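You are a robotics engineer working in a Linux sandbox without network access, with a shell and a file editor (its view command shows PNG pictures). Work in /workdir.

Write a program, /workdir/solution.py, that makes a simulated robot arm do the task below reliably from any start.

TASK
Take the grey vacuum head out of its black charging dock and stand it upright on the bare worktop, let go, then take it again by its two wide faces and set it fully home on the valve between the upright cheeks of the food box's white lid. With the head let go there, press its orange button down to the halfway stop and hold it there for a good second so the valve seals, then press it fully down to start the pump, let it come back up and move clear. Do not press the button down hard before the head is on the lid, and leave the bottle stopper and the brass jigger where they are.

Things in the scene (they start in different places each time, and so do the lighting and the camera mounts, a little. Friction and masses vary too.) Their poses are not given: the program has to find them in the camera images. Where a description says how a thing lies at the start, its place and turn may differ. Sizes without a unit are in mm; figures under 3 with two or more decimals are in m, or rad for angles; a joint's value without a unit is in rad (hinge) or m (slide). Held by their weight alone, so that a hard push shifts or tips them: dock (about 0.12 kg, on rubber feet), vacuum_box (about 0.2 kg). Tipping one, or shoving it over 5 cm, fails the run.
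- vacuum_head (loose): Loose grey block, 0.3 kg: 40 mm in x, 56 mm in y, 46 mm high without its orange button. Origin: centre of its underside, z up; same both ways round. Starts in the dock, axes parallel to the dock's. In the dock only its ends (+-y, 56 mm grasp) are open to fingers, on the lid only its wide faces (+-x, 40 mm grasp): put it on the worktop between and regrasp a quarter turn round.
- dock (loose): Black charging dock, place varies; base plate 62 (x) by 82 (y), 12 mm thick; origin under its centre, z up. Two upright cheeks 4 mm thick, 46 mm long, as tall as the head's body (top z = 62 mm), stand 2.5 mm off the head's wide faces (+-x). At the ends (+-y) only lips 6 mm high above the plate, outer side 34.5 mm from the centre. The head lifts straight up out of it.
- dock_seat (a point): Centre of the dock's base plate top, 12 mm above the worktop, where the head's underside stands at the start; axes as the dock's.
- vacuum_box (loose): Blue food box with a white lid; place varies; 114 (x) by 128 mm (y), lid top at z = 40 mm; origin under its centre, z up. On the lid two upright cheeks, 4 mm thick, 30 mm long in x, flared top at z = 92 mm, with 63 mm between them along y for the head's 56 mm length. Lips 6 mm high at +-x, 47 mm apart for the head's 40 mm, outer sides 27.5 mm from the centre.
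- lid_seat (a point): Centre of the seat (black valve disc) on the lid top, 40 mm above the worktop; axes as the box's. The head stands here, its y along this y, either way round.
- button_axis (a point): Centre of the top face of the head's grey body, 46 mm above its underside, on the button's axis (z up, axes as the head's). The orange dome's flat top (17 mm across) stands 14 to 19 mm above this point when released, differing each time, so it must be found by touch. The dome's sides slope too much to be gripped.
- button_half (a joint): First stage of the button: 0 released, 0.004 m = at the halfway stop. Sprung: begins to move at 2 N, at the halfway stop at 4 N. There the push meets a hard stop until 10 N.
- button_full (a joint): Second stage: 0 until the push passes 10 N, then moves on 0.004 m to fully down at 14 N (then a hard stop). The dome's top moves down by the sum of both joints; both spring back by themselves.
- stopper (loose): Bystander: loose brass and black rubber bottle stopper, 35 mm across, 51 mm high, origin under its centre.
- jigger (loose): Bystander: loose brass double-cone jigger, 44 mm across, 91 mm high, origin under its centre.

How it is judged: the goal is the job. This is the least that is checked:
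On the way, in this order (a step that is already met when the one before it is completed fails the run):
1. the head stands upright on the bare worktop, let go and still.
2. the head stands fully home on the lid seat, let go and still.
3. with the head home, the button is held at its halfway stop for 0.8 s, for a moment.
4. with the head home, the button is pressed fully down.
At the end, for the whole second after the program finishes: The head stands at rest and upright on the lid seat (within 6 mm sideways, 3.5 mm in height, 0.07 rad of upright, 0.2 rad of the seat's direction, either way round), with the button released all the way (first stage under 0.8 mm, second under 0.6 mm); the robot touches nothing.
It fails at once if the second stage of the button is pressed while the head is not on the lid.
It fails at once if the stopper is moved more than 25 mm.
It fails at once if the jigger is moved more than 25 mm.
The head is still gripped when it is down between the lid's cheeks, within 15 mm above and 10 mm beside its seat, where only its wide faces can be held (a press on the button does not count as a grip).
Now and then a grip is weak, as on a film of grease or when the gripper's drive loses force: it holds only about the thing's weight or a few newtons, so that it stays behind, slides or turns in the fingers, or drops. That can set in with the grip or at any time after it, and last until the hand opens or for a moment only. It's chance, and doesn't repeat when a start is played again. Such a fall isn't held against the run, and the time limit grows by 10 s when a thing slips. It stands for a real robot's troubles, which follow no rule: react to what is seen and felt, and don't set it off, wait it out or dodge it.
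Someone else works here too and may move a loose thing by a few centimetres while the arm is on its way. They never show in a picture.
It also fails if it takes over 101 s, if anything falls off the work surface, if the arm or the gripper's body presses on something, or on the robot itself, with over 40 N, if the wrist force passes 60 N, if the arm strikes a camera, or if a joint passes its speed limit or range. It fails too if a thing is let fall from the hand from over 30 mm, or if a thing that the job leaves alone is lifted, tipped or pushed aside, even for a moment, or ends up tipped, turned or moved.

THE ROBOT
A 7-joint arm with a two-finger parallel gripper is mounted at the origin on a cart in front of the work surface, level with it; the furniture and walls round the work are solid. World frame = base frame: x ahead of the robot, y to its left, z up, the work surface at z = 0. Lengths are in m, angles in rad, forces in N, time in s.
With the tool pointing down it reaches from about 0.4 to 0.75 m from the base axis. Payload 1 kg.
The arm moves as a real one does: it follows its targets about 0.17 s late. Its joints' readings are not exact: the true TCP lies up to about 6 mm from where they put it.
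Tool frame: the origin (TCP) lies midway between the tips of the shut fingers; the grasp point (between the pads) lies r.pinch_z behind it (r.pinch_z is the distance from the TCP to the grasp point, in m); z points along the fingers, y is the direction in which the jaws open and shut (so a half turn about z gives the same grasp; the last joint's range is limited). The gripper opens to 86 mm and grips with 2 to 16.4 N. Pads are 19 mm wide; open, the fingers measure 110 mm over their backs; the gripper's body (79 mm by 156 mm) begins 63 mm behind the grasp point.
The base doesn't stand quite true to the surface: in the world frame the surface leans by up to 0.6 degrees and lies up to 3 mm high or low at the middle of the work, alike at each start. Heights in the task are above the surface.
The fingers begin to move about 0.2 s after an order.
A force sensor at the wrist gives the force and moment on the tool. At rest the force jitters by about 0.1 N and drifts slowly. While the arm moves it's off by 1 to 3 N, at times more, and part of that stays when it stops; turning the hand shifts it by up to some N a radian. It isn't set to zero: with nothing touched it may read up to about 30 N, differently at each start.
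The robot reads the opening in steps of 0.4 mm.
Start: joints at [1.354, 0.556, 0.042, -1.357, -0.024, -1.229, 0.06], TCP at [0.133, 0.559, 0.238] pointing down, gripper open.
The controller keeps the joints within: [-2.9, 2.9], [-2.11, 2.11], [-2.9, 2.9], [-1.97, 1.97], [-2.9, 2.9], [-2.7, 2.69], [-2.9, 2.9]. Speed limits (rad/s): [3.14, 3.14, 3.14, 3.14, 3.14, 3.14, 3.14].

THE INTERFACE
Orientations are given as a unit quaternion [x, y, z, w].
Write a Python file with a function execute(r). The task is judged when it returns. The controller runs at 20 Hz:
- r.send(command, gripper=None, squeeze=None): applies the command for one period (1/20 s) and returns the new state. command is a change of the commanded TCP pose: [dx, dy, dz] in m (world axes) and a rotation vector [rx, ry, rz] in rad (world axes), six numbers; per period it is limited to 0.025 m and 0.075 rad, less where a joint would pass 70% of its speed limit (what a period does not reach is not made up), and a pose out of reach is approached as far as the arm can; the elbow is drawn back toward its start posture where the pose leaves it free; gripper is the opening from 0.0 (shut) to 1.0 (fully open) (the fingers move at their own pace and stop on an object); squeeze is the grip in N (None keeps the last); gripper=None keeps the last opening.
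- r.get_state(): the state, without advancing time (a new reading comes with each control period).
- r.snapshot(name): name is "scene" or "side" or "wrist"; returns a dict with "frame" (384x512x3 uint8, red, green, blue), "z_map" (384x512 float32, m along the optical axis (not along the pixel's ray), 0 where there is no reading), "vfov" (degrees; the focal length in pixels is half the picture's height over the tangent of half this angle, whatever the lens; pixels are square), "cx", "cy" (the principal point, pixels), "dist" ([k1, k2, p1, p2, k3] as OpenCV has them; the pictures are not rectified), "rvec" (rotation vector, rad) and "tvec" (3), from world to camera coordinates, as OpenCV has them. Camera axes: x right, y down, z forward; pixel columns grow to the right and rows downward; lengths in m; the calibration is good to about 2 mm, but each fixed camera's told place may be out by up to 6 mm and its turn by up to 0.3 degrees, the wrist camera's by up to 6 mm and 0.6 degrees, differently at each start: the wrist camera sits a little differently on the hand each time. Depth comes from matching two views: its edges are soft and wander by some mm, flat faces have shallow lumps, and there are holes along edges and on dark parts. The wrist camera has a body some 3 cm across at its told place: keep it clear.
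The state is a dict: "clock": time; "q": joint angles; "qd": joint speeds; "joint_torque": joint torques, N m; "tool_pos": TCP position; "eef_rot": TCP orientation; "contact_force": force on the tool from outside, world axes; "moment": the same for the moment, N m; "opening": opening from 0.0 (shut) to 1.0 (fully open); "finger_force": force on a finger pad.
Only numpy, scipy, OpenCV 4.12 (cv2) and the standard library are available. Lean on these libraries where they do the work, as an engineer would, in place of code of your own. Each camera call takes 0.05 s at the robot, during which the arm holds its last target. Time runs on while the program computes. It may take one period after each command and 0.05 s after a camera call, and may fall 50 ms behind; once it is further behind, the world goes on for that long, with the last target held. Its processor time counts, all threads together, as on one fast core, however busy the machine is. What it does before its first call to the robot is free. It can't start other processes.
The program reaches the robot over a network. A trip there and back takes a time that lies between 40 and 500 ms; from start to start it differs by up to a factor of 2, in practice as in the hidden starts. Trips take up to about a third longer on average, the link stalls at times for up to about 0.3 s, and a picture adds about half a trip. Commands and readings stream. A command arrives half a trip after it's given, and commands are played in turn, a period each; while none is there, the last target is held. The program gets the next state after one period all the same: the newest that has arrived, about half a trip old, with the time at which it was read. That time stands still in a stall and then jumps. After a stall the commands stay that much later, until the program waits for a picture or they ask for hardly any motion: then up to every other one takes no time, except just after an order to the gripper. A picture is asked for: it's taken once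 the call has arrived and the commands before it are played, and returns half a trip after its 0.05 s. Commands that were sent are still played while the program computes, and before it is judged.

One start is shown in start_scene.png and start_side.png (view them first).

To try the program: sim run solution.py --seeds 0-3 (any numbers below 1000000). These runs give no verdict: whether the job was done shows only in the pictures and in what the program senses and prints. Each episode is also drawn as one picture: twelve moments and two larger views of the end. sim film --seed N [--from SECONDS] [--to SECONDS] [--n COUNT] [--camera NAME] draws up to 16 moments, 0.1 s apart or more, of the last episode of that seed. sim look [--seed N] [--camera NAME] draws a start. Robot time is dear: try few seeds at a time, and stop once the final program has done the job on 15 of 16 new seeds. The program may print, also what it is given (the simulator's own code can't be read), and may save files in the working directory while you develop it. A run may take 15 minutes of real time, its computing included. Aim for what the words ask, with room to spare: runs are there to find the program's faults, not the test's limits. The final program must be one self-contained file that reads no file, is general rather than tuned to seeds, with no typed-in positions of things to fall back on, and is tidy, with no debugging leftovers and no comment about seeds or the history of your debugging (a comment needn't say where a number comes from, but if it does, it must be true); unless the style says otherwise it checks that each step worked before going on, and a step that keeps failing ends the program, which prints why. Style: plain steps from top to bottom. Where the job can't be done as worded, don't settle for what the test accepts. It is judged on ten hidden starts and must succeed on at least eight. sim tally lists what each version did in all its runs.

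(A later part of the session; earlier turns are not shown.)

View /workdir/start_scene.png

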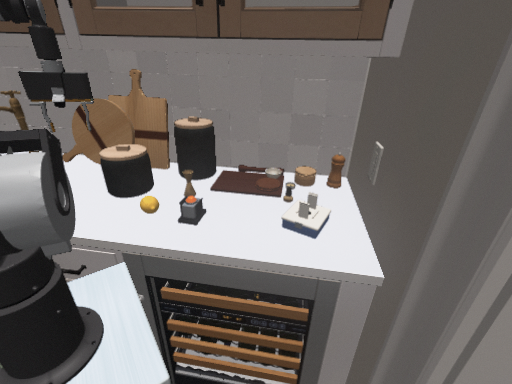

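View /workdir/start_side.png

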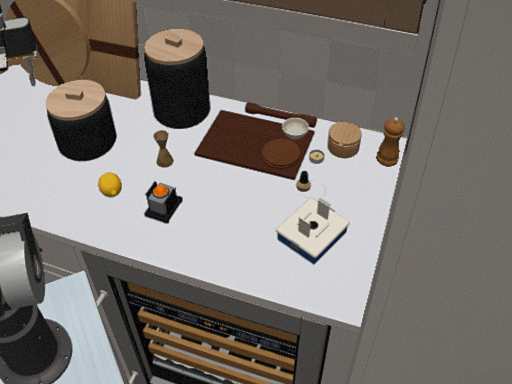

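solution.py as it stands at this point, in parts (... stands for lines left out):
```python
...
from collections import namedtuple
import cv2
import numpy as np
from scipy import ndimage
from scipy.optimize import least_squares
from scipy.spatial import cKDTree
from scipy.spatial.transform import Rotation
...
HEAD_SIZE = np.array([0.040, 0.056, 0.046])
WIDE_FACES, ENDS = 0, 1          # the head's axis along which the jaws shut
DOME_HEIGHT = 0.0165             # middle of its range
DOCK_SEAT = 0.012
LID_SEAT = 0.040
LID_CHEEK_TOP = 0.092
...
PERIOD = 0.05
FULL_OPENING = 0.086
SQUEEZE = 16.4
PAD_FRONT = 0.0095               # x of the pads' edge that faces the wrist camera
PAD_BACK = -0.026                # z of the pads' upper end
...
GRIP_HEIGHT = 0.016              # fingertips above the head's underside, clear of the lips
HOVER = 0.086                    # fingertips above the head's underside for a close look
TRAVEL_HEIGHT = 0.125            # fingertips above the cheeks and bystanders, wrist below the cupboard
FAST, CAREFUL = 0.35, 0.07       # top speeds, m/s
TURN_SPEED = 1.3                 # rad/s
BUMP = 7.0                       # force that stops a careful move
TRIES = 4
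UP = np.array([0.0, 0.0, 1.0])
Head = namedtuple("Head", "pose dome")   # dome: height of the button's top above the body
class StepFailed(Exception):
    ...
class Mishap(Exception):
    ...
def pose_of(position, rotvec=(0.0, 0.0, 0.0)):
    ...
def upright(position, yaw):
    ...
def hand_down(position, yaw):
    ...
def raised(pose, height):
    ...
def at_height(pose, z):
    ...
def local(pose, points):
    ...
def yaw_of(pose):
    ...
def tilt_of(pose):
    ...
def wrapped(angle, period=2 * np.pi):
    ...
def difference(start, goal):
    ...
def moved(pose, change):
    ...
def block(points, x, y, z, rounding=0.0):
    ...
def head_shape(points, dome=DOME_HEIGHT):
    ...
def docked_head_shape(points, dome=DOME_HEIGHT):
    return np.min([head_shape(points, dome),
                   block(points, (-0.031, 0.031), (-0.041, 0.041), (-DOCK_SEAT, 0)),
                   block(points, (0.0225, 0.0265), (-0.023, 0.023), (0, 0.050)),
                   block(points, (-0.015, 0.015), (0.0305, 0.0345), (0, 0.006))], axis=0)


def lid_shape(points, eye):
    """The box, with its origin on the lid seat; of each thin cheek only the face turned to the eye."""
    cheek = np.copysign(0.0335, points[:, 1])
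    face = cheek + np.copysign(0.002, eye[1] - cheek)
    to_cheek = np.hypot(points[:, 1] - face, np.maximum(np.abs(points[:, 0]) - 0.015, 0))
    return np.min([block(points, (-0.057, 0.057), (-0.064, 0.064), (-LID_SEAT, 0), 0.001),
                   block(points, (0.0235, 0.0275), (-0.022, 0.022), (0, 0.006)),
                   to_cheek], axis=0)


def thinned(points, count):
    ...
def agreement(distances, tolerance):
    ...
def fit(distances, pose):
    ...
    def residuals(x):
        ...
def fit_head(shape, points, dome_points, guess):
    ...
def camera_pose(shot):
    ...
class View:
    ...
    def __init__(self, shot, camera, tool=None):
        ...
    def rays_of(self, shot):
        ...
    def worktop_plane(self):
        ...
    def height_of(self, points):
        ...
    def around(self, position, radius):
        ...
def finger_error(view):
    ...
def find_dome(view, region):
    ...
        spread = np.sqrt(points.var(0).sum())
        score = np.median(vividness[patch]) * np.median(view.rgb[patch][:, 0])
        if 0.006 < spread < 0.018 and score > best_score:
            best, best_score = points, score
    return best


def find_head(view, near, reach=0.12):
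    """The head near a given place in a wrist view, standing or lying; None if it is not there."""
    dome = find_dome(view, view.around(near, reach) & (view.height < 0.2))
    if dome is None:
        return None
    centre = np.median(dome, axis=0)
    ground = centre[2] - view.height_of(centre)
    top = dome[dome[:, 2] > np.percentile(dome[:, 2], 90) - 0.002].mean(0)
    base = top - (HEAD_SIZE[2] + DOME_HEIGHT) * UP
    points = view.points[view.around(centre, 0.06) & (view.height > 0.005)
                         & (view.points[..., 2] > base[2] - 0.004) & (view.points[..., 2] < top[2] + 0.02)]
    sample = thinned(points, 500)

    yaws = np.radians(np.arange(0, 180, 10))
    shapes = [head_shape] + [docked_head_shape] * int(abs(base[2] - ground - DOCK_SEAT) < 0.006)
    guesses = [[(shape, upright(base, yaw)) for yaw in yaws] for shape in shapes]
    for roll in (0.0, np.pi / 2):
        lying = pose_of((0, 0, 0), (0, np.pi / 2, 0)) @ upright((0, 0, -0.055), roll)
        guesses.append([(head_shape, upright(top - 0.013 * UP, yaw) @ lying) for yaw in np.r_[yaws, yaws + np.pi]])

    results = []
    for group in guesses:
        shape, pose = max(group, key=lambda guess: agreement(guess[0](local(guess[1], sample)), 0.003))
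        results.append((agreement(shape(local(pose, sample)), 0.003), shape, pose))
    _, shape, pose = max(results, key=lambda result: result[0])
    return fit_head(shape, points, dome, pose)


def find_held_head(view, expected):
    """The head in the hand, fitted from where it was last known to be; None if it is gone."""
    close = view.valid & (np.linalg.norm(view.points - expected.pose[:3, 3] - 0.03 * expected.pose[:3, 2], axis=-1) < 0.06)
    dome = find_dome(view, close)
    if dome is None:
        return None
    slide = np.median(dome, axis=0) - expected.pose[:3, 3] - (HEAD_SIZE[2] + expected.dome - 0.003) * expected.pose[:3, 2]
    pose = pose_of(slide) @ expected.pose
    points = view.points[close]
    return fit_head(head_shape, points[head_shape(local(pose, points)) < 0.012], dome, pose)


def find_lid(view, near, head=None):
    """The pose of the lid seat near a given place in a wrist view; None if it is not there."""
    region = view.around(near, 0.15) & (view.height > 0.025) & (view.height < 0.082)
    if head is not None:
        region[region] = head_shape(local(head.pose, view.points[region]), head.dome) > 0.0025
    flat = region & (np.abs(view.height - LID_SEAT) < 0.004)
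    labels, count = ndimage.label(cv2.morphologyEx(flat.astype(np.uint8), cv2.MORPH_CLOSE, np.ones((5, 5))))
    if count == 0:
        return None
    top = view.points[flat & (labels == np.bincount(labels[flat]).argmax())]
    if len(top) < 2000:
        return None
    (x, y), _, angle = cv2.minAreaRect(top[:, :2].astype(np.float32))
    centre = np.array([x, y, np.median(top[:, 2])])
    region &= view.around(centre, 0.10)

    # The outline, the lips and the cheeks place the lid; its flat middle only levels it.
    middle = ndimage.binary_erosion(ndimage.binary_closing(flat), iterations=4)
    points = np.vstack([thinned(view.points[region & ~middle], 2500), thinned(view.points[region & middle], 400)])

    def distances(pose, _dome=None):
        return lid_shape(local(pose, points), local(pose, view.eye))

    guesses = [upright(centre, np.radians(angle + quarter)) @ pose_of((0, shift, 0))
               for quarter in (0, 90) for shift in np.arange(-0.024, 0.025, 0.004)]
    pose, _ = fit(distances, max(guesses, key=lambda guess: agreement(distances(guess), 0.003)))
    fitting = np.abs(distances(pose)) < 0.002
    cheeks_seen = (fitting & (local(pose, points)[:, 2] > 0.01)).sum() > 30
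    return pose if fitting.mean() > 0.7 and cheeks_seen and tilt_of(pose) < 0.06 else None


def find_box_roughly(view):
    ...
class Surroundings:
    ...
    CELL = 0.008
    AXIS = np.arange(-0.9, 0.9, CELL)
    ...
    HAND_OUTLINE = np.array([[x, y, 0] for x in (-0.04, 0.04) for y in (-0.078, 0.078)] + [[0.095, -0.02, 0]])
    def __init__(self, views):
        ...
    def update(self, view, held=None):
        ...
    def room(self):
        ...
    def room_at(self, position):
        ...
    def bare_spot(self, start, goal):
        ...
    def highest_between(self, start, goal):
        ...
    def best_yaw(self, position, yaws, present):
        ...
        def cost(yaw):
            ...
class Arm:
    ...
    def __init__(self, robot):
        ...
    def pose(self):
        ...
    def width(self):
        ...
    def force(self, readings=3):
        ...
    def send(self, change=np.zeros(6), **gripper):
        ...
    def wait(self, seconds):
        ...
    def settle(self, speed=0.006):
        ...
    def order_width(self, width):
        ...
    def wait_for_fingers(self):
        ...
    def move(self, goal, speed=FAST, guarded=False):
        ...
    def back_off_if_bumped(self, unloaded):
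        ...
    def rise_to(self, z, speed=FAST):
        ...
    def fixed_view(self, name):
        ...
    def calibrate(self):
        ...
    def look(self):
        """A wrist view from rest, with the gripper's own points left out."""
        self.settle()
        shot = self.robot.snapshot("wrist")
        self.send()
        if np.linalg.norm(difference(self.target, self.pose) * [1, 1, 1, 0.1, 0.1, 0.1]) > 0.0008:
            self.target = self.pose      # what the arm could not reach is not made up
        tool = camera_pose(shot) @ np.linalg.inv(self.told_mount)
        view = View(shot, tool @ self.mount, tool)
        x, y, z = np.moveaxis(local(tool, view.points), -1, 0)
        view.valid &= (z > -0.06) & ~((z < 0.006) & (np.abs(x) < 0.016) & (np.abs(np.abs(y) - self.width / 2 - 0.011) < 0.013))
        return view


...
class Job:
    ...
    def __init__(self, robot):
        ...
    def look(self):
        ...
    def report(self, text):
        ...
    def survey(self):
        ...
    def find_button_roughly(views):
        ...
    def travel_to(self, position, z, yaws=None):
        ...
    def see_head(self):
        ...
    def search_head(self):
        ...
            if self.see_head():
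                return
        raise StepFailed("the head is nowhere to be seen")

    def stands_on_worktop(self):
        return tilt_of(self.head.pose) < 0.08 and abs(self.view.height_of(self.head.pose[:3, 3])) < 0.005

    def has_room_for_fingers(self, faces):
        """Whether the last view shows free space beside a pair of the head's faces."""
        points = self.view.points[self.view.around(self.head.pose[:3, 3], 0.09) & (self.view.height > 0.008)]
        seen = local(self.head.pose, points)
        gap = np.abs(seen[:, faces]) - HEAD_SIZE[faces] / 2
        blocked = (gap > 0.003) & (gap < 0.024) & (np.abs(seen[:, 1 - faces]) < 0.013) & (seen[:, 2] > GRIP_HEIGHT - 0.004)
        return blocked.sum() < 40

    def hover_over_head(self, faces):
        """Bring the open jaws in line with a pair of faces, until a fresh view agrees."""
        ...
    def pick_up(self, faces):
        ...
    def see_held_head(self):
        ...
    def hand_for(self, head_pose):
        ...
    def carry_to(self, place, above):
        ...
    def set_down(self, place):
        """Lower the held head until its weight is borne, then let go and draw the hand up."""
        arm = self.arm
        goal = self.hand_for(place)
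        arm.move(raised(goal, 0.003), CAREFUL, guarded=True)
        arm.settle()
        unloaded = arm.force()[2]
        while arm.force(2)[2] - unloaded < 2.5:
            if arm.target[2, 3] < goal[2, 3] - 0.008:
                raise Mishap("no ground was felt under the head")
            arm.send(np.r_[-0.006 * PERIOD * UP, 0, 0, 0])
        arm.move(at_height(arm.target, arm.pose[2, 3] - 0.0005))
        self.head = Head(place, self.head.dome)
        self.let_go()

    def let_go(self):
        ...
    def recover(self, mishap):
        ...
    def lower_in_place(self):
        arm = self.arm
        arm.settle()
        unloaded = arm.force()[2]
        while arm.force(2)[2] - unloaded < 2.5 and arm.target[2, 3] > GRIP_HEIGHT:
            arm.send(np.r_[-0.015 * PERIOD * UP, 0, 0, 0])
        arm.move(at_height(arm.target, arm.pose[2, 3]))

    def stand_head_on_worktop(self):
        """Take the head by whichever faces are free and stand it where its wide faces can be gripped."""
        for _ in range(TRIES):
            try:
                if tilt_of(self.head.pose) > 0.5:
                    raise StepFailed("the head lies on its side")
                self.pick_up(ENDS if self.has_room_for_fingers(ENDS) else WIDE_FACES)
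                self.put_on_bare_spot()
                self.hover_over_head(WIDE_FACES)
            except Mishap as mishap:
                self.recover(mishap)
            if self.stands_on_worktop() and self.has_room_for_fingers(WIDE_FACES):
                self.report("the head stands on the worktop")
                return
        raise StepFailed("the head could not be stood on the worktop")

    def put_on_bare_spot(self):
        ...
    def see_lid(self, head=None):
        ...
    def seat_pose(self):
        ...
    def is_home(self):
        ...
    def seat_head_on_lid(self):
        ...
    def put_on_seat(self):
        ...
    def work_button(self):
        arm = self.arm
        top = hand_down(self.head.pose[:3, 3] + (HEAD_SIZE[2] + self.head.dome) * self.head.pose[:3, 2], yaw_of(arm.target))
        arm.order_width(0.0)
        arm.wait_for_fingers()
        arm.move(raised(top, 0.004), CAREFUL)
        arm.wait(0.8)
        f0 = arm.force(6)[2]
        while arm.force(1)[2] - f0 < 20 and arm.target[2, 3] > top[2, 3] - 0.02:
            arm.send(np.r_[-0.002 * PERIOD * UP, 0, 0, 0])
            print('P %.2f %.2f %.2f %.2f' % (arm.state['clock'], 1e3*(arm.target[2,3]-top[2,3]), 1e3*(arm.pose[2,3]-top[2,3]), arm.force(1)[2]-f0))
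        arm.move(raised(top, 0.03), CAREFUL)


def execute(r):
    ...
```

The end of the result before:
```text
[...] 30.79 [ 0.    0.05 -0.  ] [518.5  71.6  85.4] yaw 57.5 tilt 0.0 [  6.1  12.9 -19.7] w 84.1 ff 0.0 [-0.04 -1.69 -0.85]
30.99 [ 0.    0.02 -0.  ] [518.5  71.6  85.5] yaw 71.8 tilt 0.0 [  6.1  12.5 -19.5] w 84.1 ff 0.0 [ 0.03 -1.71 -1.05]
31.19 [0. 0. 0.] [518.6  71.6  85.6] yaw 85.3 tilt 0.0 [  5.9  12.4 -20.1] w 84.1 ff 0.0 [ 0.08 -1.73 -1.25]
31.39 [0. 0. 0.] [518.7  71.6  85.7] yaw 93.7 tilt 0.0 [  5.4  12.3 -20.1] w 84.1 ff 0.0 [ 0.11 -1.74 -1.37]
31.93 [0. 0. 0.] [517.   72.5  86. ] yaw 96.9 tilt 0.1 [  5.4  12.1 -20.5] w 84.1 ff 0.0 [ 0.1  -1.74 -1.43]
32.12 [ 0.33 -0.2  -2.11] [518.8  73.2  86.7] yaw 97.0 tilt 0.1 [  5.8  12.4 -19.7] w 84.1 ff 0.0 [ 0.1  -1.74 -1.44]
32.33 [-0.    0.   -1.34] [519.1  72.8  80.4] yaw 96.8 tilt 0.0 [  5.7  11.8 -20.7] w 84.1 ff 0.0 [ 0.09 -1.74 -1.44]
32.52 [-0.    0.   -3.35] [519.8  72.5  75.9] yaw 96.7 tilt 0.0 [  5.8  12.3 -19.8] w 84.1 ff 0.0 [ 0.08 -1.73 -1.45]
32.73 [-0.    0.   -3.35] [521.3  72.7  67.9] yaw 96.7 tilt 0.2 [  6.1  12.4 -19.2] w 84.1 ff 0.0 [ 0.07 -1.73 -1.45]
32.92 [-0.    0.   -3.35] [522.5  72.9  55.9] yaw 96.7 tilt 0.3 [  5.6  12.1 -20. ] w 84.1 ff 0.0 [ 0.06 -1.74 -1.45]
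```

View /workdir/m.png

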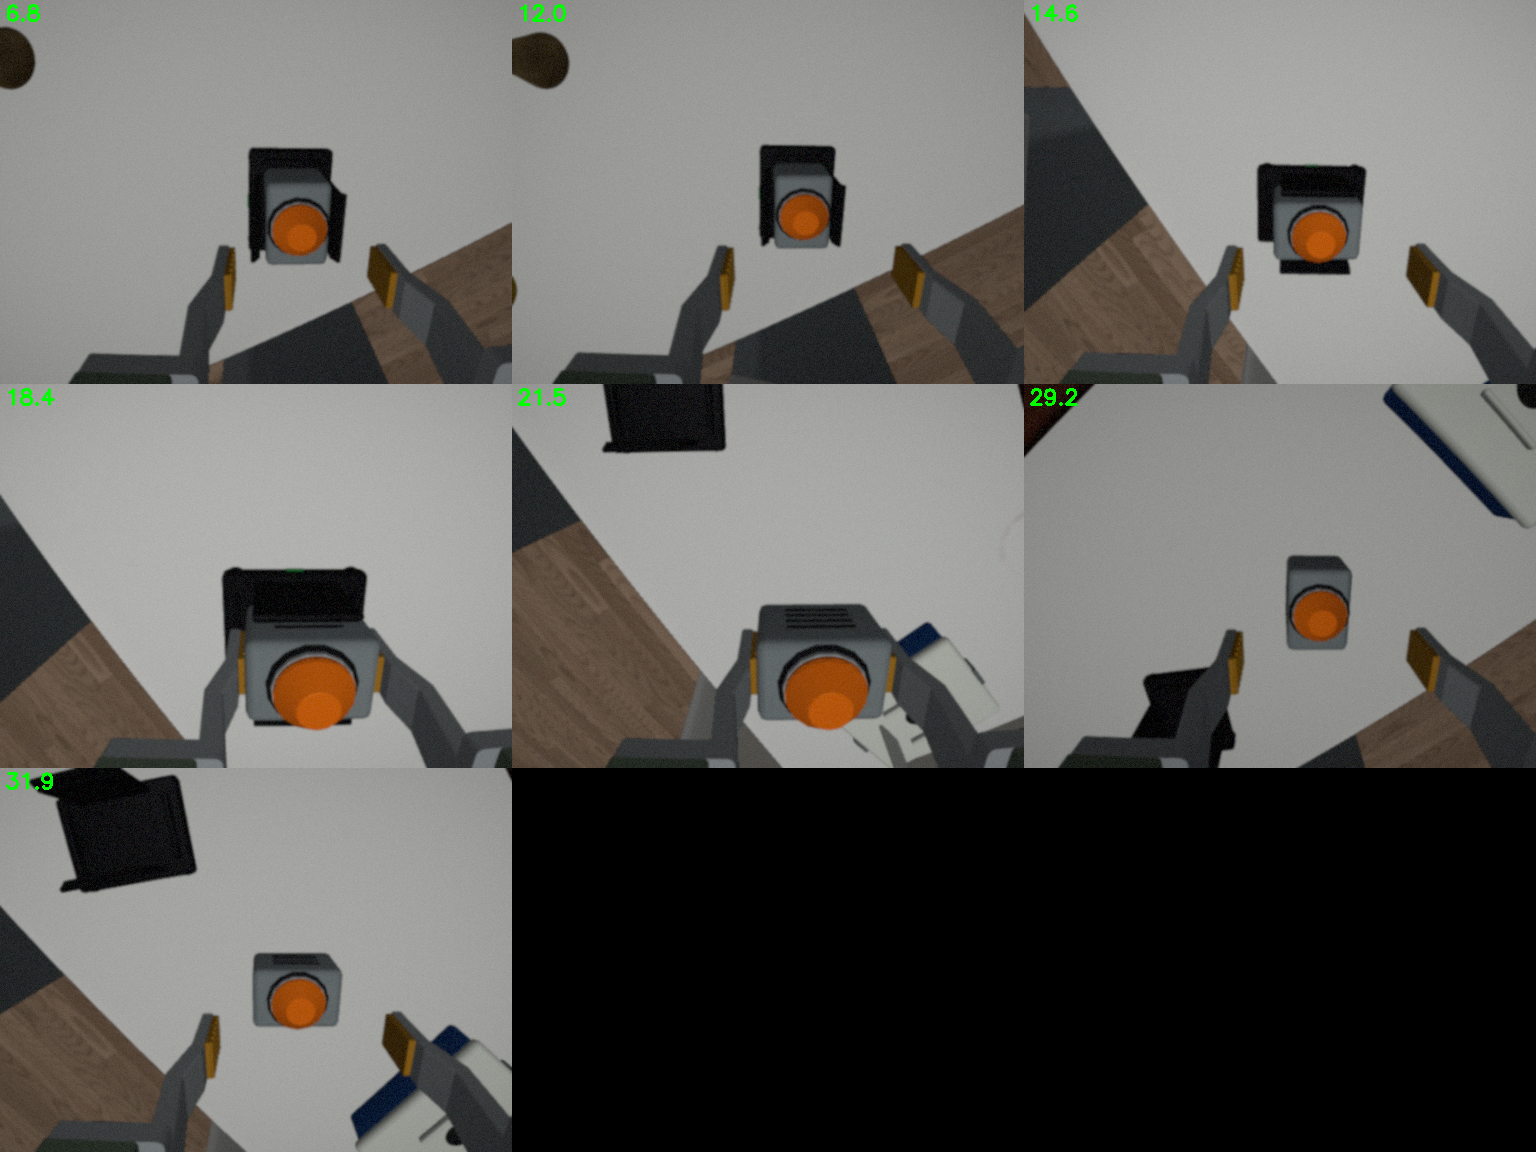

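```bash
cd /workdir; cat > rp.py <<'E'
import pickle,glob,time,sys
from solution import *
np.set_printoptions(precision=1,suppress=True,linewidth=200)
def st(s): return pose_of(s['tool_pos'],Rotation.from_quat(s['eef_rot']).as_rotvec())
def views(f):
    log,sh=pickle.load(open(f,'rb')); W=[d for d in sh if d['name']=='wrist']
    told=np.linalg.inv(st(W[0]['s']))@camera_pose(W[0]); e=finger_error(View(W[0],camera_pose(W[0]),st(W[0]['s'])))
    for d in W[1:]:
        tool=camera_pose(d)@np.linalg.inv(told); v=View(d,tool@pose_of(-e)@told,tool); w=d['s']['opening']*.086
        x,y,z=np.moveaxis(local(tool,v.points),-1,0)
        v.valid&=(z > -0.06) & ~((z < 0.006) & (np.abs(x) < 0.016) & (np.abs(np.abs(y) - w / 2 - 0.011) < 0.013))
        v.s=d['s'];yield v
E
cat > t3.py <<'E'
from rp import *
for v in views(sorted(glob.glob('logs/*'))[0]):
    if v.s['finger_force']>1: continue
    h=find_head(v,v.tool[:3,3]); seen=local(h.pose,v.points[v.around(h.pose[:3,3],.09)&(v.height>.008)])
    for faces in (0,1):
        gap = np.abs(seen[:, faces]) - HEAD_SIZE[faces] / 2
        b = (gap > 0.003) & (gap < 0.024) & (np.abs(seen[:, 1 - faces]) < 0.013) & (seen[:, 2] > GRIP_HEIGHT - 0.004)
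        print(round(v.s['clock'],1),faces,b.sum(),np.histogram(seen[b,2],np.arange(.01,.17,.01))[0])
E
python3 t3.py
```

```text
4.7 0 606 [ 74 113  84 329   6   0   0   0   0   0   0   0   0   0   0]
4.7 1 47 [ 0  0  0  0  0  0  0  0  0  0  9  4 33  1  0]
6.8 0 599 [  0   0   0 516  18   0   0   2  23  40   0   0   0   0   0]
6.8 1 0 [0 0 0 0 0 0 0 0 0 0 0 0 0 0 0]
12.0 0 485 [  0   0   0 385   8   0   0   0   0   0  47  18  27   0   0]
12.0 1 0 [0 0 0 0 0 0 0 0 0 0 0 0 0 0 0]
14.6 0 896 [106 153 143 469  25   0   0   0   0   0   0   0   0   0   0]
14.6 1 96 [ 0  0  0  0  0  0  0  8 51 29  8  0  0  0  0]
29.2 0 139 [ 0  0  0  0  0  0  0  0 51 60 28  0  0  0  0]
29.2 1 0 [0 0 0 0 0 0 0 0 0 0 0 0 0 0 0]
31.9 0 0 [0 0 0 0 0 0 0 0 0 0 0 0 0 0 0]
31.9 1 129 [ 0  0  0  0  0  0  0  6 61 57  5  0  0  0  0]
45.5 0 135 [ 0  0  0  0  0  0  0 12 41 63 19  0  0  0  0]
45.5 1 0 [0 0 0 0 0 0 0 0 0 0 0 0 0 0 0]
48.0 0 0 [0 0 0 0 0 0 0 0 0 0 0 0 0 0 0]
48.0 1 121 [ 0  0  0  0  0  0  0  0 64 43 14  0  0  0  0]
62.5 0 125 [ 0  0  0  0  0  0  0 18 47 49 11  0  0  0  0]
62.5 1 0 [0 0 0 0 0 0 0 0 0 0 0 0 0 0 0]
```

```bash
cd /workdir; python3 - <<'E'
s=open('solution.py').read()
a=s.index('def find_held_head');b=s.index('def find_lid')
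s=s[:a]+'''def find_held_head(view, expected):
    """The head in the hand, which may have slid or turned between the pads; None if it is gone."""
    middle = expected.pose[:3, 3] + 0.03 * expected.pose[:3, 2]
    close = view.valid & (np.linalg.norm(view.points - middle, axis=-1) < 0.06)
    dome = find_dome(view, close)
    if dome is None:
        return None
    points = view.points[close]
    sample = thinned(points, 800)
    guesses = []
    for pitch in np.radians(np.arange(-48, 49, 4)):
        pose = moved(expected.pose, np.r_[0, 0, 0, pitch * view.tool[:3, 1]])
        pose[:3, 3] = dome_top(dome, pose[:3, 2]) - (HEAD_SIZE[2] + expected.dome) * pose[:3, 2]
        guesses.append(pose)
    pose = max(guesses, key=lambda guess: agreement(head_shape(local(guess, sample), expected.dome), 0.002))
    return fit_head(head_shape, points[head_shape(local(pose, points), expected.dome) < 0.003], dome, pose)


'''+s[b:]
s=s.replace('''def find_head(''','''def dome_top(dome, axis):
    along = dome @ axis
    return dome[along > np.percentile(along, 90) - 0.0015].mean(0)


def find_head(''',1)
s=s.replace("top = dome[dome[:, 2] > np.percentile(dome[:, 2], 90) - 0.002].mean(0)","top = dome_top(dome, UP)")
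s=s.replace("view.valid &= (z > -0.06) & ~((z < 0.006) & (np.abs(x) < 0.016) & (np.abs(np.abs(y) - self.width / 2 - 0.011) < 0.013))",
"fingers = (z < 0.008) & (np.abs(x) < 0.018) & (np.abs(np.abs(y) - self.width / 2 - 0.010) < 0.014)\n        view.valid &= (z > -0.06) & ~fingers")
s=s.replace("& (seen[:, 2] > GRIP_HEIGHT - 0.004)\n","\n        blocked &= (seen[:, 2] > GRIP_HEIGHT - 0.004) & (seen[:, 2] < HOVER - 0.012)\n").replace("0.013) \n","0.013)\n")
s=s.replace("self.pick_up(ENDS if self.has_room_for_fingers(ENDS) else WIDE_FACES)","self.pick_up(min((ENDS, WIDE_FACES), key=self.in_the_way))")
s=s.replace('''    def has_room_for_fingers(self, faces):
        """Whether the last view shows free space beside a pair of the head's faces."""''','''    def has_room_for_fingers(self, faces):
        return self.in_the_way(faces) == 0

    def in_the_way(self, faces):
        """How much the last view shows where the fingers would go beside a pair of the head's faces."""''').replace("return blocked.sum() < 40","return blocked.sum() // 50")
s=s.replace("arm.pose[2, 3] - 0.0005))","arm.pose[2, 3]))")
a=s.index("        while arm.force(1)[2] - f0 < 20");b=s.index("        arm.move(raised(top, 0.03), CAREFUL)")
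s=s[:a]+'''        def go(v):
            arm.send(np.r_[-v * PERIOD * UP, 0, 0, 0])
            print('P %.2f %.2f %.2f %.2f' % (arm.state['clock'], 1e3*(arm.target[2,3]-top[2,3]), 1e3*(arm.pose[2,3]-top[2,3]), arm.force(1)[2]-f0), (1e3*(arm.pose[:2,3]-top[:2,3])).round(1))
        for lim,v in ((1.5,.003),(5,.0015),(18,.002)):
            while arm.force(1)[2] - f0 < lim and arm.target[2, 3] > top[2, 3] - 0.02: go(v)
            for _ in range(40): go(0)
'''+s[b:]
open('solution.py','w').write(s)
s=open('rp.py').read().replace("(z < 0.006) & (np.abs(x) < 0.016) & (np.abs(np.abs(y) - w / 2 - 0.011) < 0.013)","(z < 0.008) & (np.abs(x) < 0.018) & (np.abs(np.abs(y) - w / 2 - 0.010) < 0.014)");open('rp.py','w').write(s)
E
rm part1.py part2.py; cat > t3.py <<'E'
from rp import *
for v in views(sorted(glob.glob('logs/*'))[0]):
    if v.s['finger_force']>1:
        h=find_held_head(v,Head(v.tool@pose_of((0,0,.016),(np.pi,0,0)),.0163)); M=np.linalg.inv(v.tool)@h.pose
        print('held',M[:3,3]*1e3,Rotation.from_matrix(M[:3,:3]@np.diag([1,-1,-1])).as_rotvec(degrees=True));continue
    j=Job.__new__(Job);j.view=v;j.head=find_head(v,v.tool[:3,3]);print(j.in_the_way(0),j.in_the_way(1))
E
python3 t3.py; cat solution.py dbg.py > dev.py; sim run dev.py --seeds 1 > o.txt; grep -v '^ *P' o.txt; grep '^ *P' o.txt | awk 'NR%2==0'
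```

```text
12 0
10 0
7 0
17 0
held [-0.7 -1.6 15.6] [ 0.5  0.1 -0.8]
held [-0.7 -1.5 15.6] [ 0.4 -0.1 -0.6]
0 0
0 0
held [-0.4 -1.6 14.7] [ 0.5 -0.2 -0.5]
held [-0.2 -1.9 14.6] [ 0.7  0.1 -0.7]
0 0
0 0
held [-0.6 -1.7 14.2] [ 0.5 -0.1 -0.8]
held [-0.5 -1.6 14.3] [ 0.4 -0.1 -0.7]
0 0
seed 1: ran (52.79 s, 0.95 s of it while the program computed)
  peaks (forces smoothed over 0.04 s; joint_speed as a share of its limit): {'wrist_N': 8.91, 'joint_speed': 0.35}
  printed:
       1.2 finger_error [-2.3 -3.7 -2.7]
       6.5 find_head [644.4 -84.1  10. ] yaw 157.7 tilt 0.3 h 12.4 dome 18.0 tool [643.  -87.3 124.2]
       8.6 find_head [644.8 -84.2   9.9] yaw 158.1 tilt 0.3 h 12.4 dome 17.8 tool [644.3 -84.   95.1]
       12.3 find_held_head [642.9 -82.4  19.7] yaw 158.6 tilt 0.9 inhand [-1.4 -1.  15.7]
       15.3 find_held_head [537.5  87.3  87.9] yaw 158.4 tilt 0.3 inhand [-1.2 -0.9 15.7]
       22.9 find_head [535.1  87.8  -0.9] yaw 158.7 tilt 0.1 h -0.0 dome 18.0 tool [535.4  88.1  85.3]
     22.9 s  the head stands on the worktop
       23.8 find_head [534.9  87.6  -0.8] yaw 158.5 tilt 0.2 h 0.1 dome 17.9 tool [534.9  88.1  85. ]
       27.7 find_held_head [533.3  87.6   8.8] yaw 159.1 tilt 0.5 inhand [-0.6 -1.  15.9]
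       31.2 find_held_head [438.5 244.1 103.7] yaw 125.6 tilt 0.1 inhand [-0.5 -0.8 15.9]
       31.3 find_lid [442.2 254.4  41. ] yaw 128.3 tilt 0.5
       32.5 find_held_head [442.2 254.4 105.2] yaw 128.2 tilt 0.3 inhand [-0.5 -0.6 15.9]
       32.6 find_lid [442.1 254.2  40.9] yaw 128.9 tilt 0.5
       34.4 find_held_head [442.  254.8  59. ] yaw 128.7 tilt 0.4 inhand [-0.4 -0.9 16. ]
       34.5 find_lid [442.2 253.9  40.8] yaw 129.4 tilt 0.5
       38.6 find_head None
     38.6 s  the head is not seen on the lid; trying again
       41.0 find_head None
       42.8 find_head [440.1 256.9  41.1] yaw 146.8 tilt 4.0 h 39.9 dome 17.9 tool [381.9 218.8 164.8]
       44.9 find_head None
     44.9 s  the head is not where it was; trying again
       47.2 find_head None
       48.9 find_head None
       51.4 find_head None
     51.3 s  stopped: the head is nowhere to be seen
    logs/1799218386933.pkl
seed 1 drawn, picture: /workdir/pics/film_5_1.png
1 run
```

```bash
cd /workdir; python3 - <<'E'
s=open('solution.py').read()
a=s.index('    ground = centre[2] - view.height_of(centre)\n');b=s.index('    guesses = [[(shape')
s=s[:a]+'''    top = dome_top(dome, UP)
    base = top - (HEAD_SIZE[2] + DOME_HEIGHT) * UP
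    close = view.around(centre, 0.06) & (view.height > -0.01)
    support = np.median(view.height[close & ~view.around(centre, 0.04)])
    points = view.points[close & (view.height > support + 0.007) & (view.points[..., 2] < top[2] + 0.02)]
    if len(points) < 200:
        return None
    sample = thinned(points, 500)

    yaws = np.radians(np.arange(0, 180, 10))
    shapes = [head_shape] + [shape for shape, seat in ((docked_head_shape, DOCK_SEAT), (seated_head_shape, LID_SEAT))
                             if abs(view.height_of(base) - seat) < 0.006]
'''+s[b:]
s=s.replace('''def lid_shape''','''def seated_head_shape(points, dome=DOME_HEIGHT):
    return np.min([head_shape(points, dome),
                   block(points, (-0.015, 0.015), (0.0315, 0.0355), (0, 0.046)),
                   block(points, (-0.015, 0.015), (0.0335, 0.0395), (0.044, 0.052))], axis=0)


def lid_shape''',1)
open('solution.py','w').write(s)
E
cat > t3.py <<'E'
from rp import *
for f in sorted(glob.glob('logs/*')):
 for v in views(f):
    if v.s['finger_force']>1: continue
    j=Job.__new__(Job);j.view=v;h=j.head=find_head(v,v.tool[:3,3],.2)
    if h is None: print(None);continue
    print(round(v.s['clock'],1),h.pose[:3,3]*1e3,np.degrees([yaw_of(h.pose),tilt_of(h.pose)]),j.in_the_way(0),j.in_the_way(1))
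    if h.pose[2,3]>.03:
        l=find_lid(v,h.pose[:3,3],h); print('   lid',l is not None and (l[:3,3]*1e3,np.degrees([yaw_of(l),tilt_of(l)])))
        P=local(l,v.points[v.around(l[:3,3],.05)]);P=P[abs(P[:,0])<.012]
        im=np.zeros((600,800),'uint8')
        for y,z in P[:,1:]*8000: cv2.circle(im,(int(400+y),int(560-z)),1,255)
        cv2.imwrite('m2.png',im)
E
python3 t3.py
```

```text
4.7 [400.4 159.1  12.6] [105.7   1.2] 12 0
6.8 [402.  160.   12.8] [106.    1.5] 10 0
12.0 [401.5 161.1  12.8] [106.3   1.1] 7 0
14.6 [400.2 159.3  12.6] [105.7   0.9] 17 0
29.2 [520.1  73.5  -0.8] [97.1  0.8] 0 0
31.9 [518.3  71.8  -0.9] [96.7  0.6] 0 0
45.5 [538.1 178.5  -0.2] [97.5  0.7] 0 0
48.0 [536.1 176.8  -0.3] [96.8  0.5] 0 0
62.5 [545.8  65.9  -1. ] [96.6  0.8] 0 0
6.4 [644.5 -84.1  10. ] [157.6   0.3] 11 0
8.5 [644.6 -84.4   9.9] [157.5   0.2] 17 0
22.9 [535.2  87.8  -0.9] [158.5   0.2] 0 0
23.8 [535.   87.5  -0.9] [158.3   0.2] 0 0
38.5 [442.5 254.1  40.8] [129.6   0.2] 0 23
   lid (array([442.3, 254.2,  40.9]), array([129. ,   0.5]))
40.9 [442.2 254.5  40.7] [129.6   0.7] 0 24
   lid (array([442.3, 254.4,  40.9]), array([128.6,   0.5]))
42.7 [442.3 254.4  41.1] [129.2   0.7] 0 18
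   lid (array([442. , 254.4,  41.1]), array([127.4,   0.5]))
44.8 [442.3 253.8  40.8] [129.6   0.1] 0 19
   lid (array([442.3, 253.7,  40.9]), array([130.8,   0.5]))
47.1 [442.3 253.8  40.8] [129.4   0.2] 0 20
   lid (array([442.3, 253.7,  40.9]), array([128.6,   0.4]))
48.8 [442.1 254.2  41. ] [129.2   0.5] 0 16
   lid (array([442.6, 253.7,  41.1]), array([129.8,   0.4]))
51.3 [442.  253.8  40.8] [129.6   0.3] 0 19
   lid (array([442.1, 253.9,  40.9]), array([128.7,   0.4]))
```

```bash
cd /workdir; cat solution.py dbg.py > dev.py; sim run dev.py --seeds 2 > o.txt; grep -v '^ *P' o.txt; grep '^ *P' o.txt | awk 'NR%2==0'
```

```text
seed 2: ran (54.35 s, 0.79 s of it while the program computed)
  peaks (forces smoothed over 0.04 s; joint_speed as a share of its limit): {'wrist_N': 20.59, 'joint_speed': 0.35}; upsets: ['vacuum_box was moved 19 mm at 13.7 s']
  printed:
       1.1 finger_error [-4.7  1.2 -0.5]
       4.6 find_head [361.  250.9  13.5] yaw 120.8 tilt 0.3 h 12.7 dome 19.0 tool [360.9 250.  125.7]
       6.3 find_head [361.  251.1  13.5] yaw 120.9 tilt 0.7 h 12.6 dome 18.9 tool [360.6 251.4  98.9]
       9.9 find_held_head [360.4 250.4  21.4] yaw 120.7 tilt 0.4 inhand [-0.6 -1.  18.3]
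       12.9 find_held_head [520.2 113.4  93.5] yaw 121.0 tilt 0.6 inhand [-0.3 -0.9 18.3]
       19.7 find_head [521.4 112.   -0.6] yaw 120.8 tilt 0.2 h 0.2 dome 18.9 tool [522.1 112.7  86.2]
     19.7 s  the head stands on the worktop
       20.7 find_head [521.3 112.1  -0.6] yaw 120.7 tilt 0.1 h 0.2 dome 19.1 tool [521.6 111.8  87.2]
       24.3 find_held_head [521.8 113.   11.3] yaw 120.7 tilt 0.5 inhand [ 0.6 -0.6 13.9]
       27.5 find_held_head [655.5  -5.6 104.1] yaw 108.1 tilt 0.1 inhand [ 0.5 -0.6 13.9]
       27.6 find_lid [676.4 -19.2  37.9] yaw 110.0 tilt 0.1
       28.9 find_held_head [676.5 -19.  101.5] yaw 110.1 tilt 0.2 inhand [ 0.6 -0.7 13.9]
       29.0 find_lid [676.2 -19.1  37.6] yaw 109.1 tilt 0.1
       30.7 find_held_head [676.2 -18.9  55.8] yaw 109.1 tilt 0.0 inhand [ 0.5 -0.7 13.9]
       30.8 find_lid [675.8 -18.3  37.6] yaw 109.0 tilt 0.1
       35.0 find_head [676.9 -18.5  37.6] yaw 109.3 tilt 0.2 h 40.2 dome 19.1 tool [675.3 -19.1 121.3]
       35.1 find_lid [676.9 -19.4  37.5] yaw 109.0 tilt 0.0
     34.9 s  the head is home on the lid
    logs/1799218492776.pkl
seed 2 drawn, picture: /workdir/pics/film_6_2.png
1 run
    P 37.42 3.70 3.97 0.03 [0.  0.3]
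    P 37.52 3.40 3.95 0.11 [0.  0.3]
    P 37.59 3.10 3.91 0.19 [0.  0.1]
    P 37.59 2.80 3.91 0.19 [0.  0.1]
    P 37.83 2.50 3.73 0.25 [0.1 0.2]
    P 37.93 2.20 2.99 0.30 [-0.1  0.2]
    P 38.02 1.90 2.84 0.32 [0.2 0.1]
    P 38.12 1.60 2.36 -0.03 [-0.1  0.2]
    P 38.23 1.30 1.86 0.01 [-0.2  0.2]
    P 38.33 1.00 1.77 -0.00 [-0.1  0.1]
    P 38.43 0.70 1.52 0.66 [-0.1  0. ]
    P 38.52 0.40 1.51 1.01 [-0.  0.]
    P 38.63 0.10 1.47 1.97 [-0.  0.]
    P 38.73 0.10 1.12 2.13 [-0.  0.]
    P 38.83 0.10 0.75 2.15 [-0.  0.]
    P 38.93 0.10 0.46 2.47 [-0.  0.]
    P 39.02 0.10 0.37 2.58 [-0.  0.]
    P 39.12 0.10 0.27 2.43 [-0.  0.]
    P 39.23 0.10 0.23 2.66 [-0.  0.]
    P 39.33 0.10 0.21 2.45 [-0.  0.]
    P 39.43 0.10 0.18 2.50 [-0.  0.]
    P 39.52 0.10 0.16 2.55 [-0.  0.]
    P 39.63 0.10 0.17 2.34 [-0.  0.]
    P 39.73 0.10 0.16 2.33 [-0. -0.]
    P 39.83 0.10 0.15 2.40 [-0.  0.]
    P 39.92 0.10 0.04 2.48 [-0.  0.]
    P 40.02 0.10 0.09 2.56 [-0. -0.]
    P 40.13 0.10 0.03 2.37 [-0.  0.]
    P 40.23 0.10 0.01 2.51 [-0.  0.]
    P 40.33 0.10 0.05 2.43 [-0.  0.]
    P 40.38 0.10 0.02 2.46 [-0.  0.]
    P 40.52 0.10 0.04 2.48 [-0.  0.]
    P 40.63 0.10 0.01 2.39 [-0.  0.]
    P 40.73 -0.05 0.04 2.37 [-0.  0.]
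    P 40.83 -0.20 0.01 2.36 [-0.  0.]
    P 40.92 -0.35 0.02 2.48 [-0.  0.]
    P 41.03 -0.50 -0.04 2.40 [-0.  0.]
    P 41.13 -0.65 -0.12 2.52 [-0.  0.]
    P 41.23 -0.80 -0.24 2.62 [-0.  0.]
    P 41.33 -0.95 -0.24 2.52 [-0.  0.]
    P 41.42 -1.10 -0.86 2.49 [-0.   0.1]
    P 41.52 -1.25 -0.98 2.92 [-0.  0.]
    P 41.62 -1.40 -1.06 2.99 [0. 0.]
    P 41.73 -1.55 -1.14 3.09 [0. 0.]
    P 41.83 -1.70 -1.35 2.96 [-0.  0.]
    P 41.92 -1.85 -1.47 3.12 [-0.  0.]
    P 42.02 -2.00 -1.58 3.19 [-0.  0.]
    P 42.13 -2.15 -1.73 3.31 [-0.  0.]
    P 42.23 -2.30 -1.88 3.40 [-0.   0.1]
    P 42.33 -2.45 -2.02 3.75 [-0.   0.1]
    P 42.43 -2.60 -2.18 3.83 [-0.  0.]
    P 42.53 -2.75 -2.33 3.88 [-0.   0.1]
    P 42.62 -2.90 -2.47 3.80 [-0.   0.1]
    P 42.72 -3.05 -2.59 4.44 [-0.   0.1]
    P 42.83 -3.20 -2.57 4.59 [0. 0.]
    P 42.93 -3.35 -2.60 5.14 [0. 0.]
    P 43.02 -3.35 -2.61 5.87 [0. 0.]
    P 43.12 -3.35 -2.65 6.16 [0. 0.]
    P 43.23 -3.35 -2.62 6.21 [ 0. -0.]
    P 43.33 -3.35 -2.61 6.16 [0.1 0. ]
    P 43.42 -3.35 -2.63 6.08 [0. 0.]
    P 43.52 -3.35 -2.64 6.18 [0. 0.]
    P 43.62 -3.35 -2.63 6.28 [0. 0.]
    P 43.73 -3.35 -2.62 6.20 [0. 0.]
    P 43.80 -3.35 -2.63 6.14 [0. 0.]
    P 43.80 -3.35 -2.63 6.14 [0. 0.]
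    P 44.02 -3.35 -2.62 6.27 [0. 0.]
    P 44.12 -3.35 -2.63 6.25 [0. 0.]
    P 44.23 -3.35 -2.62 6.30 [0. 0.]
    P 44.33 -3.35 -2.65 6.13 [0. 0.]
    P 44.43 -3.35 -2.64 6.15 [0. 0.]
    P 44.53 -3.35 -2.62 6.18 [0. 0.]
    P 44.62 -3.35 -2.61 6.23 [0.1 0. ]
    P 44.73 -3.35 -2.63 6.23 [0. 0.]
    P 44.83 -3.35 -2.64 6.15 [ 0. -0.]
    P 44.92 -3.35 -2.64 6.31 [0. 0.]
    P 45.03 -3.55 -2.64 6.23 [0. 0.]
    P 45.12 -3.75 -2.65 6.28 [0.  0.1]
    P 45.23 -3.95 -2.63 6.42 [0. 0.]
    P 45.33 -4.15 -2.63 6.58 [0.1 0. ]
    P 45.43 -4.35 -2.68 6.80 [0. 0.]
    P 45.49 -4.55 -2.64 6.86 [0.1 0. ]
    P 45.63 -4.75 -2.65 7.29 [0.1 0. ]
    P 45.73 -4.95 -2.67 7.27 [0.1 0. ]
    P 45.83 -5.15 -2.72 8.99 [0.1 0. ]
    P 45.92 -5.35 -2.69 9.51 [0.1 0. ]
    P 46.02 -5.55 -2.79 9.81 [ 0.1 -0. ]
    P 46.12 -5.75 -2.92 9.82 [0.1 0. ]
    P 46.23 -5.95 -3.04 9.85 [ 0.1 -0. ]
    P 46.33 -6.15 -3.18 9.83 [0.1 0. ]
    P 46.42 -6.35 -3.29 10.23 [ 0.1 -0. ]
    P 46.53 -6.55 -3.54 10.26 [ 0.1 -0. ]
    P 46.62 -6.75 -3.66 10.36 [0.1 0. ]
    P 46.73 -6.95 -3.81 10.52 [0.1 0. ]
    P 46.83 -7.15 -3.97 10.74 [0.1 0. ]
    P 46.93 -7.35 -4.11 10.89 [0.1 0. ]
    P 47.02 -7.55 -4.24 10.97 [ 0.1 -0. ]
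    P 47.13 -7.75 -4.41 11.02 [0.1 0. ]
    P 47.23 -7.95 -4.54 11.15 [0.1 0. ]
    P 47.32 -8.15 -4.65 11.46 [0.1 0. ]
    P 47.42 -8.35 -4.80 11.58 [ 0.1 -0. ]
    P 47.52 -8.55 -4.96 11.85 [0.2 0. ]
    P 47.62 -8.75 -5.12 11.87 [0.1 0. ]
    P 47.73 -8.95 -5.27 11.99 [ 0.2 -0. ]
    P 47.83 -9.15 -5.42 12.31 [ 0.1 -0. ]
    P 47.92 -9.35 -5.53 12.38 [0.2 0. ]
    P 48.03 -9.55 -5.70 12.42 [0.2 0. ]
    P 48.12 -9.75 -5.81 12.72 [ 0.2 -0. ]
    P 48.23 -9.95 -5.97 12.84 [0.2 0. ]
    P 48.33 -10.15 -6.12 12.99 [0.1 0. ]
    P 48.43 -10.35 -6.27 12.92 [ 0.2 -0. ]
    P 48.52 -10.55 -6.41 13.43 [0.2 0. ]
    P 48.63 -10.75 -6.59 13.32 [0.2 0. ]
    P 48.73 -10.95 -6.73 13.28 [0.2 0. ]
    P 48.83 -11.15 -6.80 13.89 [0.2 0. ]
    P 48.93 -11.35 -6.83 14.16 [0.2 0. ]
    P 49.02 -11.55 -6.83 14.69 [0.2 0. ]
    P 49.12 -11.75 -6.84 15.22 [0.2 0. ]
    P 49.23 -11.95 -6.83 15.40 [ 0.5 -0. ]
    P 49.33 -12.15 -6.85 14.97 [ 1.3 -0.1]
    P 49.42 -12.35 -6.87 15.54 [ 1.3 -0.1]
    P 49.53 -12.55 -6.85 15.99 [ 1.3 -0.1]
    P 49.62 -12.75 -6.90 16.33 [ 1.3 -0.1]
    P 49.72 -12.95 -6.89 16.77 [ 1.3 -0.1]
    P 49.83 -13.15 -6.89 17.24 [ 1.3 -0.1]
    P 49.92 -13.35 -6.90 17.62 [ 1.4 -0.1]
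    P 50.03 -13.55 -6.90 17.96 [ 1.4 -0.1]
    P 50.12 -13.65 -6.94 18.43 [ 1.3 -0.2]
    P 50.23 -13.65 -6.94 18.94 [ 1.4 -0.1]
    P 50.33 -13.65 -6.94 19.27 [ 1.4 -0.2]
    P 50.42 -13.65 -6.94 19.28 [ 1.4 -0.1]
    P 50.52 -13.65 -6.92 19.31 [ 1.4 -0.2]
    P 50.63 -13.65 -6.95 19.39 [ 1.4 -0.2]
    P 50.73 -13.65 -6.95 19.48 [ 1.4 -0.2]
    P 50.83 -13.65 -6.94 19.38 [ 1.4 -0.2]
    P 50.92 -13.65 -6.91 19.46 [ 1.4 -0.2]
    P 51.02 -13.65 -6.93 19.49 [ 1.4 -0.2]
    P 51.13 -13.65 -6.95 19.37 [ 1.4 -0.2]
    P 51.23 -13.65 -6.95 19.41 [ 1.4 -0.2]
    P 51.33 -13.65 -6.94 19.56 [ 1.4 -0.1]
    P 51.43 -13.65 -6.94 19.42 [ 1.4 -0.2]
    P 51.53 -13.65 -6.92 19.44 [ 1.4 -0.2]
    P 51.62 -13.65 -6.92 19.37 [ 1.4 -0.2]
    P 51.73 -13.65 -6.92 19.58 [ 1.4 -0.2]
    P 51.83 -13.65 -6.93 19.34 [ 1.4 -0.2]
    P 51.92 -13.65 -6.94 19.38 [ 1.4 -0.2]
    P 52.02 -13.65 -6.94 19.37 [ 1.4 -0.2]
```

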